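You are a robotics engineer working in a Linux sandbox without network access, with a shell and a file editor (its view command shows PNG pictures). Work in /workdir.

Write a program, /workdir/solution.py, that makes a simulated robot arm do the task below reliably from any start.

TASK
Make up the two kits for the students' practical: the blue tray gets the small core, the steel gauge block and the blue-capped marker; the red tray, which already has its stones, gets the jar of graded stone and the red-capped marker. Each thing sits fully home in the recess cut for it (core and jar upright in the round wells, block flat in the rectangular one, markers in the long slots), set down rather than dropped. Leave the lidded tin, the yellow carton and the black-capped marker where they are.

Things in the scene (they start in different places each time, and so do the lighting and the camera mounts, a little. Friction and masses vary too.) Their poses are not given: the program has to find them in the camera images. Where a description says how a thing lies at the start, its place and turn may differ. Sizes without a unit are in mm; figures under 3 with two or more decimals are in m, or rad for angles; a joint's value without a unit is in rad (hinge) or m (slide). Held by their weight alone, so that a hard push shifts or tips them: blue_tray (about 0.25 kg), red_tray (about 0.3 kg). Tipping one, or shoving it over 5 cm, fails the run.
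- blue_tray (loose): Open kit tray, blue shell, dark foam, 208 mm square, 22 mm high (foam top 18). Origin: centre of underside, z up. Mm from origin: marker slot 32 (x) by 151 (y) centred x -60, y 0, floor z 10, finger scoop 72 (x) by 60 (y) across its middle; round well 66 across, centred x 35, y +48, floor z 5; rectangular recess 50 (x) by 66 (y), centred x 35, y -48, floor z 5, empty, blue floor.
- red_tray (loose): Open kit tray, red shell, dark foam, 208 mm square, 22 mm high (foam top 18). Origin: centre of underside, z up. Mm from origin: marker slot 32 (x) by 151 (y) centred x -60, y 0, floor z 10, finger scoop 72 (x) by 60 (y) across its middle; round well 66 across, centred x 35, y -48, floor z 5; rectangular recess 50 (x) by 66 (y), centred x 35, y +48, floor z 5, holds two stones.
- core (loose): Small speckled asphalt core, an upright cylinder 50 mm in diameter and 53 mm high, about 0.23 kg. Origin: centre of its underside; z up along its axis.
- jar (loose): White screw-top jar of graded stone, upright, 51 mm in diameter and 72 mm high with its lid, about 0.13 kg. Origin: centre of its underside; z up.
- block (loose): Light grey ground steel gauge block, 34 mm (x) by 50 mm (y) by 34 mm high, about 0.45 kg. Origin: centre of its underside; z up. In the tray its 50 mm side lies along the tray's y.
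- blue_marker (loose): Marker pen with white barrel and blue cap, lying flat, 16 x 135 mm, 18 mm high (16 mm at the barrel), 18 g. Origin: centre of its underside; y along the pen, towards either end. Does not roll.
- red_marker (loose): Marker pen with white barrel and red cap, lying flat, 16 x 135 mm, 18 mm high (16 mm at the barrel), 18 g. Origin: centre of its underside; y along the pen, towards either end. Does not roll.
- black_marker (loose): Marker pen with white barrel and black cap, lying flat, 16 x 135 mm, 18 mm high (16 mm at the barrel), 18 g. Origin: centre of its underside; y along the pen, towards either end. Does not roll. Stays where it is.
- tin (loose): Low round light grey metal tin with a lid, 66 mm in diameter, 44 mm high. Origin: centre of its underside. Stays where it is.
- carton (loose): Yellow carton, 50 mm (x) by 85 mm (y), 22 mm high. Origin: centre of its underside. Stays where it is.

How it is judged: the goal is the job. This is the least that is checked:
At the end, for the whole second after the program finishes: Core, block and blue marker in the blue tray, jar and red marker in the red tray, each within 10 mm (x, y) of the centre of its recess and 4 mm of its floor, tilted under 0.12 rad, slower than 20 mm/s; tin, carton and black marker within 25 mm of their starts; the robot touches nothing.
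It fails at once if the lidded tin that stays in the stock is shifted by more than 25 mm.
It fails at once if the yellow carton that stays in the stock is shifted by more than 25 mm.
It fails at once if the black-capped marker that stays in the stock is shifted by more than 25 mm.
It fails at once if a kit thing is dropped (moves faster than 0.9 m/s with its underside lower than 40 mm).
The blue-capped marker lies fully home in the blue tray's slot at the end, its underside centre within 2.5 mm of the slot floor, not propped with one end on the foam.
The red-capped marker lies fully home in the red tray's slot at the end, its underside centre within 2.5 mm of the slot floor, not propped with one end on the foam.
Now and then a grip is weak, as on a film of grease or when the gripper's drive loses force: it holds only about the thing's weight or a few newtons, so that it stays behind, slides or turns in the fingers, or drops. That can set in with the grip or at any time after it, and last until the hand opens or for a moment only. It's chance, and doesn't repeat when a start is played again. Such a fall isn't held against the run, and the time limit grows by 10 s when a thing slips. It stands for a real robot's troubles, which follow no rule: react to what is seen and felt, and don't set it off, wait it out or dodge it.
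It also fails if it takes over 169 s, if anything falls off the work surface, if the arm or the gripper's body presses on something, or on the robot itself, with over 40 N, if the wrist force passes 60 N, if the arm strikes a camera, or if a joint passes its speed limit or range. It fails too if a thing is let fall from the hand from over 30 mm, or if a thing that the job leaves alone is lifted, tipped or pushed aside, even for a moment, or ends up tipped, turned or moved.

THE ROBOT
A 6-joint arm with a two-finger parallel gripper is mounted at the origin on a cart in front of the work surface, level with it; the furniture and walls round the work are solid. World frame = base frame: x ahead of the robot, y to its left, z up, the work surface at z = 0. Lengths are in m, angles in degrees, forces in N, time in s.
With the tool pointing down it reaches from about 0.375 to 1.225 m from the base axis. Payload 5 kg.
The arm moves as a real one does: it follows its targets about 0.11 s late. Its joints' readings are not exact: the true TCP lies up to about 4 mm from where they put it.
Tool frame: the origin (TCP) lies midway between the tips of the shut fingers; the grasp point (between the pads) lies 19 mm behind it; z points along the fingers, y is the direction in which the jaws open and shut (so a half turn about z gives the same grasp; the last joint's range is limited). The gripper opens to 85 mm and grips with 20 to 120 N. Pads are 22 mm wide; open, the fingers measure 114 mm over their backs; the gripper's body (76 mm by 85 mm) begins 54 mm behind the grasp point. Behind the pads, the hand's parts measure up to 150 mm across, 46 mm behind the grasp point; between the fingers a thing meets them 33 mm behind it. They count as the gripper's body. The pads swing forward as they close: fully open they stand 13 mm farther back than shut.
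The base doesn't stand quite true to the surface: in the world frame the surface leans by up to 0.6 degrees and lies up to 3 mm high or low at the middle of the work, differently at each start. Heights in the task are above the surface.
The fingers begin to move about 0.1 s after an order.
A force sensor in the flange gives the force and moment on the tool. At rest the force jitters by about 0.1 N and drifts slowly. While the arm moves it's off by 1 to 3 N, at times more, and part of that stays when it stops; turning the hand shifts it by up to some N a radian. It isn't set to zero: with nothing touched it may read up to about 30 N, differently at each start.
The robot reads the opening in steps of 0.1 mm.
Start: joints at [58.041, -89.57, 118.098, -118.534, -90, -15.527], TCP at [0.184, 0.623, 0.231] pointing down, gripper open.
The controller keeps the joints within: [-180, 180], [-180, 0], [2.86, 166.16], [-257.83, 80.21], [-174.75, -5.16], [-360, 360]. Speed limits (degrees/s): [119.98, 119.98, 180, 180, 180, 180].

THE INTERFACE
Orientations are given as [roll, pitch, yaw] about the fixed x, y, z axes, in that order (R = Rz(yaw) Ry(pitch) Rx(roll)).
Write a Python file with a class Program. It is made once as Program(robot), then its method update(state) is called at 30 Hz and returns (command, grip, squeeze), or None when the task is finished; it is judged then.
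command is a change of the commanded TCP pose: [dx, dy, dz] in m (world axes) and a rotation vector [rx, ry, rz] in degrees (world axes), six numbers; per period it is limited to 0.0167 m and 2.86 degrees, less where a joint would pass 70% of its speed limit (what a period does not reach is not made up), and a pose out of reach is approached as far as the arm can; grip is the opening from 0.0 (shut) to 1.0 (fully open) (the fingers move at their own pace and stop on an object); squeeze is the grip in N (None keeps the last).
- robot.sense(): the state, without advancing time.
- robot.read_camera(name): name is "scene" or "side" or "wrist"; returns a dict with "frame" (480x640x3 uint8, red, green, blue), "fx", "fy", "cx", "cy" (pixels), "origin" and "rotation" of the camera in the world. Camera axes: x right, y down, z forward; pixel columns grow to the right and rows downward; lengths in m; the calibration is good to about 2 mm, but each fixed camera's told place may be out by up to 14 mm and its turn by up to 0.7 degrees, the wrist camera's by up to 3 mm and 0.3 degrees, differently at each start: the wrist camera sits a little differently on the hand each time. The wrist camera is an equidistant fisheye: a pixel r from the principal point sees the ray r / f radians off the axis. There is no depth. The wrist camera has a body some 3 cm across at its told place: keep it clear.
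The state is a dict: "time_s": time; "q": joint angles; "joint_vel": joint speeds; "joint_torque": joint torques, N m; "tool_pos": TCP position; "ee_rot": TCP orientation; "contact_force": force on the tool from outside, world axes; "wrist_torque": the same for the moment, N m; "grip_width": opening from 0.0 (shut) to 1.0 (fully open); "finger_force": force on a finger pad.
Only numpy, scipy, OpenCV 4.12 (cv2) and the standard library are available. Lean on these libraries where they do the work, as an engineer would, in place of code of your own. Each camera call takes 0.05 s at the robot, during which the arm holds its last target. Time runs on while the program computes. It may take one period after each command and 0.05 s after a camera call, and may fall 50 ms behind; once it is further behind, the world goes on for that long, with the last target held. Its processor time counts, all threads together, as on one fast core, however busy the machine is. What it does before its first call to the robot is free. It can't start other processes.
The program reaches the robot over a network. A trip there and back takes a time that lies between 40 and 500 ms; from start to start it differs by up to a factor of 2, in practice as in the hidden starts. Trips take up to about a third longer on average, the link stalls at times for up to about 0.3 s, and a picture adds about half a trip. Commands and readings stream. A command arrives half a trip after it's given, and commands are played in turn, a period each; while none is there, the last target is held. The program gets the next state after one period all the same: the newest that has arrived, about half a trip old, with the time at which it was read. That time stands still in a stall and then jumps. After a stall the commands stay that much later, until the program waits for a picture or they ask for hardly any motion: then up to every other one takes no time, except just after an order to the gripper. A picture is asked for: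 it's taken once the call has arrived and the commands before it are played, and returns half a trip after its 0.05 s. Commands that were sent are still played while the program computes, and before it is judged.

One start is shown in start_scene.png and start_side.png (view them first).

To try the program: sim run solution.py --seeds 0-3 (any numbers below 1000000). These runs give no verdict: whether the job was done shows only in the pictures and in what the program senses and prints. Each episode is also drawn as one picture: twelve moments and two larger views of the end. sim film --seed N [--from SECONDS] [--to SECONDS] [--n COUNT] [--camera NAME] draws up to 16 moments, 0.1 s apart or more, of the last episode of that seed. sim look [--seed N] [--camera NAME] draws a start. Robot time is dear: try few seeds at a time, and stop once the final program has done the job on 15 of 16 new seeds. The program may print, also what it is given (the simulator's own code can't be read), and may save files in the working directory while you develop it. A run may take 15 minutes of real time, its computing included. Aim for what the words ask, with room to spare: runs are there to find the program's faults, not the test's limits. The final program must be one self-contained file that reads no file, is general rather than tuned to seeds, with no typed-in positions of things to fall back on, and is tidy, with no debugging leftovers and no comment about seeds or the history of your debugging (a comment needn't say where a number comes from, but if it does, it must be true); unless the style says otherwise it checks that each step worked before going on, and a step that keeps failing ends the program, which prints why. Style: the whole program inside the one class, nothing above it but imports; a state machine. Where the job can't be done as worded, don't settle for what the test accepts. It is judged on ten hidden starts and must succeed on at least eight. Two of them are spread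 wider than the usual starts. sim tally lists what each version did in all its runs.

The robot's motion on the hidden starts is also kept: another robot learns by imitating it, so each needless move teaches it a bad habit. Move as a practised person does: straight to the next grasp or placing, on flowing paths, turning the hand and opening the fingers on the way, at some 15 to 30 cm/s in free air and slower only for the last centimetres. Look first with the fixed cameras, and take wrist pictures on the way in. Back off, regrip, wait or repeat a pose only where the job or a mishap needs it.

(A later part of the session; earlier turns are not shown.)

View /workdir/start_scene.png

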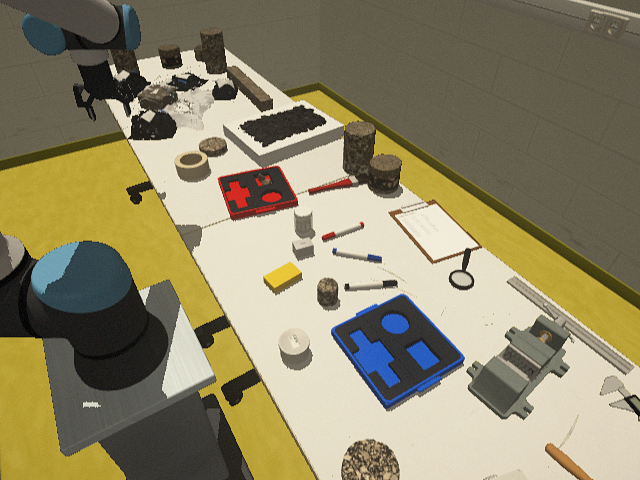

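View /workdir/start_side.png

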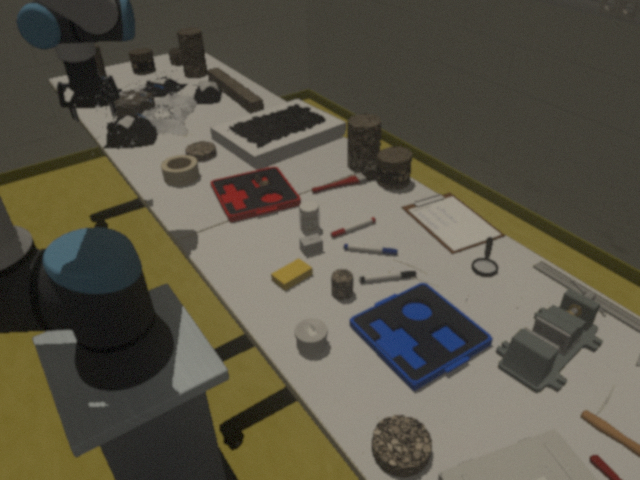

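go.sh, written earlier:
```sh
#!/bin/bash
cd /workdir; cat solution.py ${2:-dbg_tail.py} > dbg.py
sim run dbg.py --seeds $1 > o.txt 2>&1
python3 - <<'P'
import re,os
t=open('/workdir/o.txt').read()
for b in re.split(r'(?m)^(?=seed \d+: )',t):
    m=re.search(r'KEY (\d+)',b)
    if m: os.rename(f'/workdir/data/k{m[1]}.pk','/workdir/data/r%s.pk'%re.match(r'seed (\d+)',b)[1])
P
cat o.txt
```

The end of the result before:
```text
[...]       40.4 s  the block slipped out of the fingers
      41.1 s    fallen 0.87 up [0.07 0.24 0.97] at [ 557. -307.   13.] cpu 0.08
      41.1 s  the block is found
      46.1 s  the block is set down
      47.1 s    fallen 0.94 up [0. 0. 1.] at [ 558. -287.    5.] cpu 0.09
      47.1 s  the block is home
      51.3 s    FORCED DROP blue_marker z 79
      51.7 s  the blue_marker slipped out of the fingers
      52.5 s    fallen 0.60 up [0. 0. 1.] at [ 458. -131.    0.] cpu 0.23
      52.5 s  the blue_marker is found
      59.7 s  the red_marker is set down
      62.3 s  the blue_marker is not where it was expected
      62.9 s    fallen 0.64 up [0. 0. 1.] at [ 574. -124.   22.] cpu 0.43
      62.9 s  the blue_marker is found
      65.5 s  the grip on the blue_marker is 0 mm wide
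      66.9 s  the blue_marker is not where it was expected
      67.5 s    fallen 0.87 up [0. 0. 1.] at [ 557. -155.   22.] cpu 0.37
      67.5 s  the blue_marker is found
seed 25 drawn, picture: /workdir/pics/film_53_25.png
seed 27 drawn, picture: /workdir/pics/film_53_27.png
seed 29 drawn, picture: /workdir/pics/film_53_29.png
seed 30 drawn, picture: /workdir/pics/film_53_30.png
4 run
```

```bash
cd /workdir && wc -l solution.py && sed -n 1,520p solution.py
```

```bash
cd /workdir && cat go.sh dbg_tail.py drop_tail.py ed.py; sim tally | tail -30
```

```text
1236 solution.py
import itertools
from types import SimpleNamespace

import cv2
import numpy as np
from scipy.spatial import ConvexHull
from scipy.spatial.transform import Rotation


class Program:
    """Makes up the two kits.

    Seeing: every thing has an outline model. The fixed cameras find them all; each wrist picture
    refines them in one Kalman filter, which also estimates the cameras' errors and the bench's lean.
    Acting: a state machine. Each state is a generator that yields one command per period and
    returns the name of the next state.
    """

    RATE = 30
    # thing: (tray, recess, fingertip height above its underside), tallest first
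    KIT = {"jar": ("red_tray", "well", .030), "core": ("blue_tray", "well", .021),
           "block": ("blue_tray", "rectangle", .019), "blue_marker": ("blue_tray", "slot", .004),
           "red_marker": ("red_tray", "slot", .004)}
    SQUEEZE = 20                        # ample for these weights, and a knock slides the thing in the fingers
    BENCH = (.26, .85, -.55, .55)       # searched part of the bench: x range, y range
    FOAM = .018                         # height of a tray's foam
    PLAY = .008                         # room on each side of a thing in its recess
    STROKE = .085                       # the gripper's full opening
    INNER_REACH = .39
    LOOK_HEIGHT = .115                  # TCP height for the wrist picture before a grasp
    CARRY_HEIGHT = .042                 # of a carried thing's underside, unless something taller is in the way
    SPEED, LIFT_SPEED, TURN_SPEED = .28, .20, np.radians(75)
    # When feeling for contact the target leads the measured height by no more than this, which bounds the
    # force whatever the link's delay: where contact is possible, and where it is expected.
    FEEL_LEAD, TOUCH_LEAD = .0019, .0012
    TOUCH_FORCE = 6
    TRIES = 5                           # per thing

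    # Layout of the filter's state: per camera (shift, turn, focal scale), the bench plane, the arm's lasting
    # turn error, its further (shift, turn) error at the latest wrist picture, then (shift, turn) per thing.
    CAMERAS = {"scene": np.arange(0, 7), "side": np.arange(7, 14), "wrist": np.arange(14, 21)}
    PLANE, ARM_TURN, ARM = np.arange(21, 24), np.arange(24, 27), np.arange(27, 33)
    ON_BENCH = (.01, .01, .0002, .001, .001, .1)        # uncertainty of a newly found thing
    SET_DOWN = (.004, .004, .0002, .002, .002, .05)

    def __init__(self, robot):
        cv2.setNumThreads(1)
        self.robot = robot
        self.things = self.make_things()
        fixed = np.r_[[.008] * 3, [.007] * 3, .004]
        wrist = np.r_[[.002] * 3, [.003] * 3, .002]
        sigma = np.r_[fixed, fixed, wrist, .003, .007, .007, .004, .004, .008, np.ones(6 + 6 * len(self.things))]
        self.x, self.cov = np.zeros(len(sigma)), np.diag(sigma ** 2)
        self.state = self.position = self.rotation = self.mount = self.view = None
        self.opening, self.stale = self.STROKE, 0
        self.thing = self.grasp = self.load = None
        self.states = {"survey": self.survey, "choose": self.choose, "reach": self.reach, "pick": self.pick,
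                       "carry": self.carry, "place": self.place, "release": self.release, "steady": self.steady,
                       "lost": self.lost, "find": self.find, "inspect": self.inspect}
        self.phase, self.action = "survey", self.survey()

    def update(self, state):
        self.stale = self.stale + 1 if self.state and state["time_s"] <= self.state["time_s"] else 0
        self.state = state
        while self.phase in self.states:
            try:
                return next(self.action)
            except StopIteration as end:
                self.phase = end.value
                if self.phase in self.states:
                    self.action = self.states[self.phase]()
        return None

    def report(self, text):
        print(f"{self.state['time_s']:6.1f} s  {text}")

    def give_up(self, why):
        self.report(f"stopping: {why}")
        return "failed"

    # ------------------------------------------------------------------ states

    def survey(self):
        """Find the trays and the stock with the fixed cameras."""
        self.position = np.array(self.state["tool_pos"])
        self.rotation = self.matrix(self.state["ee_rot"])
        self.calibrate_on_fingers(self.look("wrist"))
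        for _ in range(3):
            self.find_stock([self.look("scene"), self.look("side")])
            yield self.command()
            if self.things["blue_tray"].known and self.things["red_tray"].known:
                return "choose"
        return self.give_up("the two trays were not found")

    def choose(self):
        """Take the tallest thing left, unless it is unseen or hemmed in and another is not."""
        yield from ()
        left = [self.things[name] for name in self.KIT if not self.things[name].placed]
        if not left:
            return "inspect"
        best = None
        for thing in (t for t in left if t.known):
            grasp = self.plan_grasp(thing)
            if best is None or grasp.room > best[1].room:
                best = thing, grasp
            if grasp.room > .004:
                break
        self.thing, self.grasp = best or (left[0], None)
        self.thing.tries += 1
        if self.thing.tries > self.TRIES:
            return self.give_up(f"the {self.thing.name} is still not home after {self.TRIES} tries")
        return "reach" if best else "find"

    def reach(self):
        """Travel to above the thing and take a wrist picture; again if the plan changes or the thing still rolls."""
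        thing = self.thing
        for _ in range(4):
            above = np.r_[self.grasp.position[:2], max(self.LOOK_HEIGHT, self.grasp.position[2] + .08)]
            yield from self.travel(above, self.grasp.level, self.grasp.opening)
            before = self.pose(thing)[1]
            if (self.observe(thing) or 0) < (.55 if thing.unsettled else .4):
                self.report(f"the {thing.name} is not where it was expected")
                thing.last_seen = before
                return "find"
            yield from self.catch_up()
            self.grasp = self.plan_grasp(thing)
            rotation, position = self.pose(thing)
            if rotation[2, 2] < .7 and np.linalg.norm(position - before) > .002:
                self.loosen(thing)
            elif self.angle(self.grasp.level, self.rotation) < .5:
                break
        return "pick"

    def pick(self):
        """Come down round the thing, close, and check the width of what is held."""
        thing, grasp = self.thing, self.grasp
        self.opening = grasp.opening
        if (yield from self.descend(grasp.position, grasp.rotation)):
            early = self.position[2] - grasp.position[2]
            yield from self.shift(self.position + (0, 0, .002))
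            if early > .005:
                self.report(f"the fingers met something beside the {thing.name}")
                return "choose"
        self.opening = 0.
        yield from self.wait(lambda: False, .25)
        view = self.look("wrist")       # while the fingers close: the thing as it sits in the hand
        widths = [1., self.width()]

        def closed():
            if not self.stale:
                widths.append(self.width())
            return widths[-1] < .003 or self.state["finger_force"] > 1 and abs(widths[-1] - widths[-2]) < .001

        yield from self.wait(closed, 1.5)
        yield from self.catch_up()
        if abs(self.width() - grasp.width) > .005:
            self.report(f"the grip on the {thing.name} is {self.width() * 1e3:.0f} mm wide")
            yield from self.let_go(grasp.opening)
            return "choose"
        self.take_hold(view)
        return "carry"

    def carry(self):
        """Take the thing to just above its recess; look at the tray and at how the thing sits in the hand."""
        position, rotation = self.plan_place()
        above = position + (0, 0, self.CARRY_HEIGHT - self.recess(self.thing)[1][2])
        if (yield from self.travel(above, rotation, stop=lambda: self.dropped() or self.weakened())):
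            return "steady"
        for higher in (.05, .10, None):
            if self.observe(self.tray(self.thing)) or self.dropped():
                break
            if not higher:
                return self.give_up(f"the {self.tray(self.thing).name} is not where it was")
            yield from self.shift(above + (0, 0, higher))
        yield from self.catch_up()
        if self.dropped():
            return "lost"
        self.check_load()
        return "place"

    def steady(self):
        """The grip has weakened. Just off the bench, put the thing back for a new grip; else go on with care."""
        thing, grasp = self.thing, self.grasp
        if self.dropped() or (yield from self.wait(self.dropped, .35)):
            return "lost"
        self.report(f"the grip on the {thing.name} has weakened")
        if np.linalg.norm((self.position - grasp.position)[:2]) > .05:
            self.observe()
            self.check_load()
            return "carry"
        yield from self.descend(grasp.position, grasp.rotation, self.overlap())
        if self.dropped():
            return "lost"
        yield from self.let_go(grasp.opening)
        self.load, thing.unsettled = None, True
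        self.set_pose(thing, *self.pose(thing), self.SET_DOWN)
        return "choose"

    def place(self):
        """Lower the thing into its recess until the floor is felt."""
        position, rotation = self.plan_place()
        self.load.force = self.state["finger_force"]
        pushed = yield from self.descend(position, rotation, self.load.doubt)
        if self.dropped():
            return "lost"
        early = self.position[2] - position[2]
        if early > .0065 and not self.load.retries:
            self.report(f"the {self.thing.name} touched down {early * 1e3:.0f} mm early")
            self.load.retries, self.load.suspect = 1, True
            return "carry"
        self.weakened()
        self.thing.checked = pushed and early < .0035 and not self.load.suspect
        return "release"

    def release(self):
        """Open the fingers a little. Unless the floor was felt at the right depth, look at the result."""
        thing = self.thing
        rotation = self.rotation @ self.load.rotation
        position = self.from_arm(self.position + self.rotation @ self.load.offset)
        position[2] = self.recess(thing)[1][2]
        yield from self.let_go(self.load.width + (.010 if thing.shape == "pen" else .016))
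        self.set_pose(thing, self.rodrigues((0, 0, self.heading(rotation))), position, self.SET_DOWN)
        self.load, thing.placed, thing.last_seen = None, True, position
        self.report(f"the {thing.name} is set down")
        return "choose" if thing.checked else "find"

    def lost(self):
        """The fingers closed on nothing: the thing stayed behind, or fell where the hand then was."""
        thing = self.thing
        self.report(f"the {thing.name} slipped out of the fingers")
        self.load, thing.unsettled = None, True
        yield from ()
        if np.linalg.norm((thing.last_seen - self.pose(thing)[1])[:2]) < .012:
            self.set_pose(thing, *self.pose(thing), self.SET_DOWN)
            return "choose"
        for other in self.things.values():      # the fall may have nudged its neighbours
            if other.known and self.clearance(thing.last_seen, other) < .1:
                self.loosen(other)
        return "find"

    def find(self):
        """Look for the thing with the wrist camera, first where it was last seen, then more widely."""
        thing = self.thing
        stock = (self.pose(self.things["blue_tray"])[1] + self.pose(self.things["red_tray"])[1]) / 2
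        near = stock if thing.last_seen is None else thing.last_seen
        for spot, height, turn, span in ((near, .14, 0, .09), (near, .24, 1.2, .2), (stock, .28, -1.2, .3)):
            spot = spot * max(1, self.INNER_REACH / np.linalg.norm(spot[:2]))
            yaw = self.yaw() + turn * np.sign(self.state["q"][5])
            yield from self.travel(np.r_[spot[:2], height], self.pointing_down(yaw), self.STROKE)
            thing.known = thing.placed = thing.checked = False
            self.observe()
            if self.find_fallen(thing, spot, span):
                thing.placed = thing.checked = self.is_home(thing)
                thing.unsettled = False
                self.report(f"the {thing.name} is {'home' if thing.placed else 'found'}")
                return "choose"
        return self.give_up(f"the {thing.name} cannot be found")

    def inspect(self):
        """Rise clear of the work; look again at any thing that a later picture has put in doubt."""
        yield from self.shift(np.r_[self.position[:2], max(self.position[2], self.LOOK_HEIGHT)])
        self.observe()
        for thing in (self.things[name] for name in self.KIT):
            if not thing.checked and thing.tries < self.TRIES:
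                self.thing, thing.tries = thing, thing.tries + 1
                return "find"
            if not thing.checked:
                return self.give_up(f"the {thing.name} does not seem to stay home")
        self.report("both kits are made up")
        return "done"

    # ---------------------------------------------------------------- planning

    def tray(self, thing):
        return self.things[self.KIT[thing.name][0]]

    def recess(self, thing):
        """Rotation and floor centre of the thing's recess."""
        rotation, position = self.pose(self.tray(thing))
        return rotation, position + rotation @ self.tray(thing).recesses[self.KIT[thing.name][1]]

    def is_home(self, thing):
        """Whether the thing, as last seen, lies level within its recess."""
        rotation, position = self.pose(thing)
        axes, floor = self.recess(thing)
        if rotation[2, 2] < np.cos(.1) or position[2] - floor[2] > .005:
            return False
        if thing.shape == "can":
            return np.linalg.norm((position - floor)[:2]) < self.PLAY + .001
        extent = np.abs((self.body(thing) - floor) @ axes)[:, :2].max(0)
        return bool(np.all(extent < thing.size[:2] / 2 + self.PLAY + .0015))

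    def grips(self, thing):
        """The ways to hold a thing, in its own frame: (hand rotation, fingertip place, width, extra cost)."""
        rotation = self.pose(thing)[0]
        tips = np.array([0, 0, self.KIT[thing.name][2]])
        if rotation[2, 2] < .7:
            # Toppled: lean the hand half way, so that it leans the other way once the thing stands.
            across = np.cross((0, 0, 1), rotation[2])
            across /= np.linalg.norm(across)
            along = -np.sqrt(.5) * (np.cross(across, (0, 0, 1)) + (0, 0, 1))
            tips = thing.middle * 1.25 + .009 * along
            width = np.ptp(thing.parts[0] @ across)
            return [(np.c_[np.cross(y, along), y, along], tips, width, 0) for y in (across, -across)]
        if thing.shape == "can":
            return [(self.pointing_down(yaw), tips, thing.size[0], 0) for yaw in np.radians(np.arange(0, 360, 10))]
        if thing.shape == "box":
            return [(self.pointing_down(k * np.pi / 2), tips, thing.size[1 - k % 2], 0) for k in range(4)]
        return [(self.pointing_down(yaw), tips + (0, along, 0), thing.size[0], 30 * abs(along))
                for yaw in (-np.pi / 2, np.pi / 2) for along in (0, -.01, .01)]

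    def plan_grasp(self, thing):
        """The grasp that needs least turning among those with room for the fingers."""
        rotation, position = self.pose(thing)
        hands, tips, widths, extra = map(np.array, zip(*self.grips(thing)))
        hands = rotation @ hands
        spots = position + tips @ rotation.T + hands[:, :, 2] * self.pad_setback(widths)[:, None]
        yaws = np.arctan2(hands[:, 0, 1], -hands[:, 1, 1])
        turns = self.wrap(yaws - self.yaw())
        winding = np.abs(np.radians(self.state["q"][5]) - turns) > np.radians(200)
        best = None
        for margin in (.011, .007, .004):
            shapes = {width: self.hand_points(width + 2 * margin) for width in set(widths)}
            points = np.array([shapes[w] for w in widths]) @ hands.transpose(0, 2, 1) + spots[:, None]
            raised = np.maximum((self.ground(points) + .003 - points[..., 2]).max(1), 0)
            points[..., 2] += raised[:, None]
            room = np.minimum(self.room(points, thing), margin)
            cost = np.abs(turns) + 4 * winding + extra + 500 * raised + 8 * (1 - room / .011) ** 2 - 100 * room
            i = cost.argmin()
            if best is None or cost[i] < best.cost:
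                best = SimpleNamespace(cost=cost[i], room=room[i] - raised[i], width=widths[i],
                                       opening=widths[i] + 2 * margin, level=self.pointing_down(yaws[i]),
                                       position=self.to_arm(spots[i] + (0, 0, raised[i])), rotation=hands[i])
        return best

    def plan_place(self):
        """The TCP pose that puts the held thing on the floor of its recess."""
        thing, load = self.thing, self.load
        axes, floor = self.recess(thing)
        if thing.shape == "can":
            yaws = self.heading(self.rotation @ load.rotation) + np.radians(np.arange(-180, 180, 15))
        else:
            yaws = self.heading(axes) + np.array([0, np.pi])
        rotations = np.array([self.rodrigues((0, 0, yaw)) @ load.rotation.T for yaw in yaws])
        spots = floor - rotations @ load.offset
        points = self.hand_points(load.width + .016) @ rotations.transpose(0, 2, 1) + spots[:, None]
        room = np.minimum(self.room(points, thing), .01)
        i = np.argmin([self.angle(r, self.rotation) for r in rotations] - 300 * room)
        return self.to_arm(spots[i]), rotations[i]

    def room(self, points, ignored):
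        """For each set of points, the least distance to the other things, bar a tray that is worked in."""
        room = np.full(len(points), .1)
        for other in self.things.values():
            if other.known and other is not ignored:
                aside, above = self.clearance(points, other), points[..., 2] - self.body(other)[:, 2].max()
                if other.shape != "tray" or self.clearance(points.mean((0, 1)), other) > 0:
                    room = np.minimum(room, np.maximum(aside, 3 * above).min(1))
        return room

    def ground(self, points, slack=0.):
        """Height of the bench, or of a tray's rim, foam or recess floor, under each point."""
        height = np.zeros(points.shape[:-1])
        for tray in (self.things["blue_tray"], self.things["red_tray"]):
            rotation, position = self.pose(tray)
            local = (points - position) @ rotation
            edge = tray.size[0] / 2 - np.maximum(np.abs(local[..., 0]), np.abs(local[..., 1]))
            height[edge > slack] = tray.size[2]
            height[edge > .006] = self.FOAM
            for name, half_x, half_y in (("slot", .016, .0755), ("slot", .036, .030), ("rectangle", .025, .033)):
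                x, y, floor = tray.recesses[name]
                height[(np.abs(local[..., 0] - x) < half_x + slack) & (np.abs(local[..., 1] - y) < half_y + slack)] = floor
            x, y, floor = tray.recesses["well"]
            height[np.hypot(local[..., 0] - x, local[..., 1] - y) < .033 + slack] = floor
        return height

    def safe_heights(self, spots, rotations, opening):
        """For each pose along a path, the lowest TCP height at which hand and load pass over everything."""
        points = self.hand_points(opening)
        if self.load:
            points = np.vstack([points, self.thing.skin @ self.load.rotation.T + self.load.offset])
        points = points @ rotations.transpose(0, 2, 1)
        ground = np.zeros(points.shape[:2])
        for other in self.things.values():
            if other.known:
                near = self.clearance(points + spots[:, None], other) < .02
                ground = np.maximum(ground, near * self.body(other)[:, 2].max())
        return (ground - points[..., 2]).max(1) + self.bench_z(spots) + (.026 if self.load and self.load.suspect else .016)

    @staticmethod
    def square_up(rotation):
        """A held thing's rotation in the tool frame, with its axis nearest the jaws' direction along it."""
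        k = np.abs(rotation[1]).argmax()
        if abs(rotation[1, k]) < .97:
            return rotation
        return Rotation.align_vectors([0, np.sign(rotation[1, k]), 0], rotation[:, k])[0].as_matrix() @ rotation

    # ------------------------------------------------------------------ moving

    def command(self, position=None, rotation=None):
        """The command that moves the target pose to the one given."""
        position = self.position if position is None else position
        rotation = self.rotation if rotation is None else rotation
        step = np.r_[position - self.position, Rotation.from_matrix(rotation @ self.rotation.T).as_rotvec(degrees=True)]
        self.position, self.rotation = position, rotation
        return step, min(self.opening / self.STROKE, 1.), self.SQUEEZE

    def profile(self, cruise, start=.35, end=.4):
        """Progress from 0 to 1, period by period, of a move lasting `cruise` s at top speed, with smooth ramps."""
        scale = min(1., max(np.sqrt(2 * cruise / (start + end)), .15))
        start, end = start * scale, end * scale
        count = int(np.ceil(max(cruise + (start + end) / 2, start + end) * self.RATE))
        time = (np.arange(count) + .5) / self.RATE
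        speed = np.sin(np.pi / 2 * np.minimum(np.minimum(time / start, time[::-1] / end), 1)) ** 2
        return np.cumsum(speed) / speed.sum()

    @staticmethod
    def delayed(progress, delay, count):
        return np.r_[np.zeros(delay), progress, np.ones(count)][:count]

    def turn_time(self, rotation):
        """Tilting swings the whole arm round the TCP, so it is done more slowly than turning."""
        tilt = np.arccos(np.clip(rotation[:, 2] @ self.rotation[:, 2], -1, 1))
        return max(self.angle(rotation, self.rotation), 2.5 * tilt) / self.TURN_SPEED

    def turning(self, rotation, progress):
        turn = Rotation.from_matrix(rotation @ self.rotation.T).as_rotvec()
        return Rotation.from_rotvec(progress[:, None] * turn).as_matrix() @ self.rotation

    def travel(self, goal, rotation, opening=None, stop=None):
        """Rise, cross and sink in one blended move that clears everything known. True if `stop` ended it."""
        start = self.position
        distance = np.linalg.norm((goal - start)[:2])
        across = self.profile(max(distance / self.SPEED, self.turn_time(rotation)))
        spots = start + across[:, None] * (goal - start)
        radius = np.linalg.norm(spots[:, :2], axis=1, keepdims=True)
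        spots[:, :2] *= np.maximum(1, min(self.INNER_REACH, radius[0, 0], radius[-1, 0]) / radius)
        rotations = self.turning(rotation, across)
        need = self.safe_heights(spots, rotations, max(self.width(), opening or 0))
        if self.load:
            need = np.maximum(need, min(goal[2], start[2] + self.overlap()))
        leaving = across * max(distance, .1) < .001
        arriving = (1 - across) * max(distance, .1) < .001
        need[leaving | arriving] = -1
        top = max(start[2], goal[2], need.max() + .001)
        rise = self.profile((top - start[2]) / self.LIFT_SPEED, .25, .3)
        sink = self.profile((top - goal[2]) / self.LIFT_SPEED, .3, .35)
        if top == start[2] and len(across) > len(sink):
            sink = across
        count = len(rise) + len(across) + len(sink)
        rising = start[2] + (top - start[2]) * self.delayed(rise, 0, count)
        wait = next(k for k in range(len(rise) + 1) if np.all(rising[k:k + len(across)] >= need))
        for k in range(max(wait + len(across) - len(sink), 0), wait + len(across) + 1):
            heights = rising - (top - goal[2]) * self.delayed(sink, k, count)
            if np.all(heights[wait:wait + len(across)] >= need):
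                break
        for i in range(max(len(rise), k + len(sink), wait + len(across))):
            j = min(i - wait, len(across) - 1)
            if j >= 2 and opening:
                self.opening = opening
            step = self.command(np.r_[(spots[j] if j >= 0 else start)[:2], heights[i]], rotations[j] if j >= 0 else None)
            yield step
            if stop and stop():
                yield from self.brake(step[0])
                return True
        return False

    def catch_up(self):
        """If the arm could not follow all the way, let it come to rest and go on from where it is."""
        rotation = self.matrix(self.state["ee_rot"])
        if np.linalg.norm(self.state["tool_pos"] - self.position) > .0013 or self.angle(rotation, self.rotation) > .01:
            yield from self.wait(lambda: not self.stale and np.abs(self.state["joint_vel"]).max() < .3, 1)
            self.position, self.rotation = np.array(self.state["tool_pos"]), self.matrix(self.state["ee_rot"])

    def brake(self, step):
        for share in (.85, .65, .45, .25, .1):
            turn = self.rodrigues(np.radians(step[3:]) * share)
            yield self.command(self.position + share * step[:3], turn @ self.rotation)

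    def shift(self, goal):
        start = self.position
        for progress in self.profile(np.linalg.norm(goal - start) / self.LIFT_SPEED):
            yield self.command(start + progress * (goal - start))

    def descend(self, goal, rotation, doubt=0.):
        """Line up and sink to the goal; with `doubt`, feel for contact from that far above it to a little below.

        On contact the hand stops there, and the result is True.
        """
        start = self.position
        aside = np.linalg.norm((goal - start)[:2])
        line_up = self.profile(max(aside / .1, self.turn_time(rotation)), .2, .2)
        drop = max(start[2] - goal[2] - doubt, 0)
        heights = start[2] - drop * self.profile(drop / self.LIFT_SPEED, .3, .6)
        clear = np.count_nonzero(heights > start[2] - (.016 if self.load else .030))
        heights = np.r_[np.full(max(len(line_up) - clear - 2, 0), start[2]), heights]
        heights = np.pad(heights, (0, max(len(line_up) - len(heights), 0) + bool(doubt) * 12 * self.RATE), "edge")
        line_up = self.delayed(line_up, 0, len(heights))
        forces, feeling = [self.state["contact_force"][2]], False
        for height, progress, turned in zip(heights, line_up, self.turning(rotation, line_up)):
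            measured = self.state["tool_pos"][2]
            if doubt:       # a jump in the pads' force means that the thing has slid, and hangs lower
                feeling |= height < heights[-1] + .0003 or abs(self.state["finger_force"] - self.load.force) > 4
            if feeling:
                lead = self.FEEL_LEAD if measured > goal[2] + .001 else self.TOUCH_LEAD
                height = np.clip(measured - lead, self.position[2] - .0004, self.position[2])
            yield self.command(np.r_[(start + progress * (goal - start))[:2], height], turned)
            forces.append(self.state["contact_force"][2])
            if self.load and (self.dropped() or measured < goal[2] - .003):
                break
            if forces[-1] - np.median(forces[-20:]) > self.TOUCH_FORCE:
                yield self.command(np.r_[self.position[:2], self.state["tool_pos"][2] + .0004])
                return True
        return False

    def wait(self, done, seconds):
        """Hold still until `done` or for so many seconds' worth of fresh readings; True if done."""
        left = round(seconds * self.RATE)
        while left > 0:
            yield self.command()
```

```text
#!/bin/bash
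cd /workdir; cat solution.py ${2:-dbg_tail.py} > dbg.py
sim run dbg.py --seeds $1 > o.txt 2>&1
python3 - <<'P'
import re,os
t=open('/workdir/o.txt').read()
for b in re.split(r'(?m)^(?=seed \d+: )',t):
    m=re.search(r'KEY (\d+)',b)
    if m: os.rename(f'/workdir/data/k{m[1]}.pk','/workdir/data/r%s.pk'%re.match(r'seed (\d+)',b)[1])
P
cat o.txt

import pickle, time, copy
Base = Program
class Rec:
    def __init__(s, r, o): s.r=r; s.o=o
    def sense(s): return s.r.sense()
    def read_camera(s, n):
        c=s.r.read_camera(n); o=s.o
        s.o.shots.append(dict(name=n,shot=c,state=s.r.sense(),phase=o.phase,before=o.snap())); return c
class Program(Base):
    def __init__(s, robot):
        s.shots=[]; s.log=[]
        Base.__init__(s, Rec(robot, s))
    def snap(s):
        return copy.deepcopy({k:getattr(s,k) for k in ('x','cov','things','load','thing','mount','position','rotation','grasp')})
    def track(s, v, t):
        p0=s.pose(t)[1]; r=Base.track(s,v,t)
        if r is not None: s.seen.append('%s:%.2f/%.1f'%(t.name[:6],r,np.linalg.norm(s.pose(t)[1]-p0)*1e3))
        return r
    seen=[]
    def observe(s, subject=None):
        s.seen=[]
        r=Base.observe(s, subject)
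        s.report('  see '+' '.join(s.seen))
        s.shots[-1]['after']=s.snap()
        return r
    def check_load(s):
        o=s.load.offset.copy(); Base.check_load(s)
        s.report('  load %.2f best %.2f'%s.fit[:2]+' %s'%np.round((s.fit[3]-o)*1e3,1)+' doubt %.0f'%(s.load.doubt*1e3)); s.shots[-1]['after']=s.snap()
    def find_fallen(s,t,*a):
        t0=time.process_time(); r=Base.find_fallen(s,t,*a)
        s.report('  fallen %.2f up %s at %s cpu %.2f'%(s.fit[0],np.round(s.fit[1][:,2],2),np.round(s.fit[2]*1e3),time.process_time()-t0)); s.shots[-1]['after']=s.snap()
        return r
    def place(s):
        z=s.plan_place()[0][2]; r=yield from Base.place(s)
        s.report('  early %.1f'%((s.position[2]-z)*1e3)); return r
    def update(s, state):
        t=time.process_time()
        r=Base.update(s, state)
        s.log.append(dict(state,phase=s.phase,cmd=s.position.copy(),opening=s.opening,name=s.thing and s.thing.name,cpu=time.process_time()-t))
        if s.load and s.phase in('carry','place') and state['finger_force']<.6*s.SQUEEZE and not getattr(s.load,'said',0): s.load.said=1; s.report('  WEAK %.1f'%state['finger_force'])
        if r is None or state['time_s']>165 and not hasattr(s,'saved'):
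            s.saved=1
            for n in s.KIT:
                t=s.things[n]; R,p=s.pose(t); A,f=s.recess(t)
                print('   ',n,np.round((p-f)@A*1e3,1),t.checked)
            print('   wrist',np.round(s.x[14:21]*1e3,1),'plane',np.round(s.x[21:27]*1e3,1))
            k=int(abs(s.shots[1]['shot']['origin'][0])*1e6); print('KEY',k)
            pickle.dump((s.shots,s.log),open(f'/workdir/data/k{k}.pk','wb'))
        return r

Dbg=Program
class Program(Dbg):
    done=None
    def update(s,state):
        r=Dbg.update(s,state)
        if s.done is None: s.done={}; s.rng=np.random.default_rng(int(abs(s.shots[1]['shot']['origin'][0])*1e6)+1)
        if r is not None and s.phase=='carry' and s.thing.name not in s.done:
            s.done[s.thing.name]=dict(d=s.rng.uniform(.03,.2),n=0) if s.rng.random()<.6 else None
        d=s.thing and s.done.get(s.thing.name)
        if r is not None and d and d['n']<3:
            if d['n'] or s.phase=='carry' and np.linalg.norm((s.position-s.plan_place()[0])[:2])<d['d']:
                if not d['n']: s.report('  FORCED DROP %s z %.0f'%(s.thing.name,s.position[2]*1e3)); d['w']=s.load.width
                d['n']+=1; return r[0],(d['w']+.006)/.085,r[2]
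        return r
class Ed:
    def __init__(s,f='solution.py'): s.f=f; s.s=open(f).read()
    def sub(s,a,b):
        assert s.s.count(a)==1,(s.s.count(a),a); s.s=s.s.replace(a,b)
    def span(s,a,b,new):
        assert s.s.count(a)==1,(s.s.count(a),a)
        i=s.s.index(a); j=s.s.index(b,i+1); s.s=s.s[:i]+new+s.s[j:]
    def save(s): open(s.f,'w').write(s.s)
version 1, probe.py: 1 runs, on seeds 0; peak wrist force 1 N, highest fall 0 mm, largest shift of a thing to be left alone 0 mm
version 2, probe.py: 16 runs, on seeds 0-15; peak wrist force 1 N, highest fall 0 mm, largest shift of a thing to be left alone 0 mm
version 3, dbg.py: 1 runs, on seeds 0; peak wrist force 41 N, highest fall 0 mm, largest shift of a thing to be left alone 0 mm
version 4, dbg.py: 4 runs, on seeds 0-3; peak wrist force 35 N, highest fall 5 mm, largest shift of a thing to be left alone 0 mm
version 5, dbg.py: 8 runs, on seeds 4-11; peak wrist force 61 N, highest fall 0 mm, largest shift of a thing to be left alone 0 mm
version 6, dbg.py: 1 runs, on seeds 6; peak wrist force 2 N, highest fall 0 mm, largest shift of a thing to be left alone 0 mm
version 7, dbg.py: 8 runs, on seeds 9,12-18; peak wrist force 47 N, highest fall 0 mm, largest shift of a thing to be left alone 0 mm
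version 8, dbg.py: 6 runs, on seeds 19-24; peak wrist force 31 N, highest fall 0 mm, largest shift of a thing to be left alone 0 mm
version 9, dbg.py: 4 runs, on seeds 25-28; peak wrist force 35 N, highest fall 50 mm, largest shift of a thing to be left alone 2 mm
version 10, dbg.py: 4 runs, on seeds 25,27,29-30; peak wrist force 66 N, highest fall 29 mm, largest shift of a thing to be left alone 1 mm
The program as it stands hasn't run.
```

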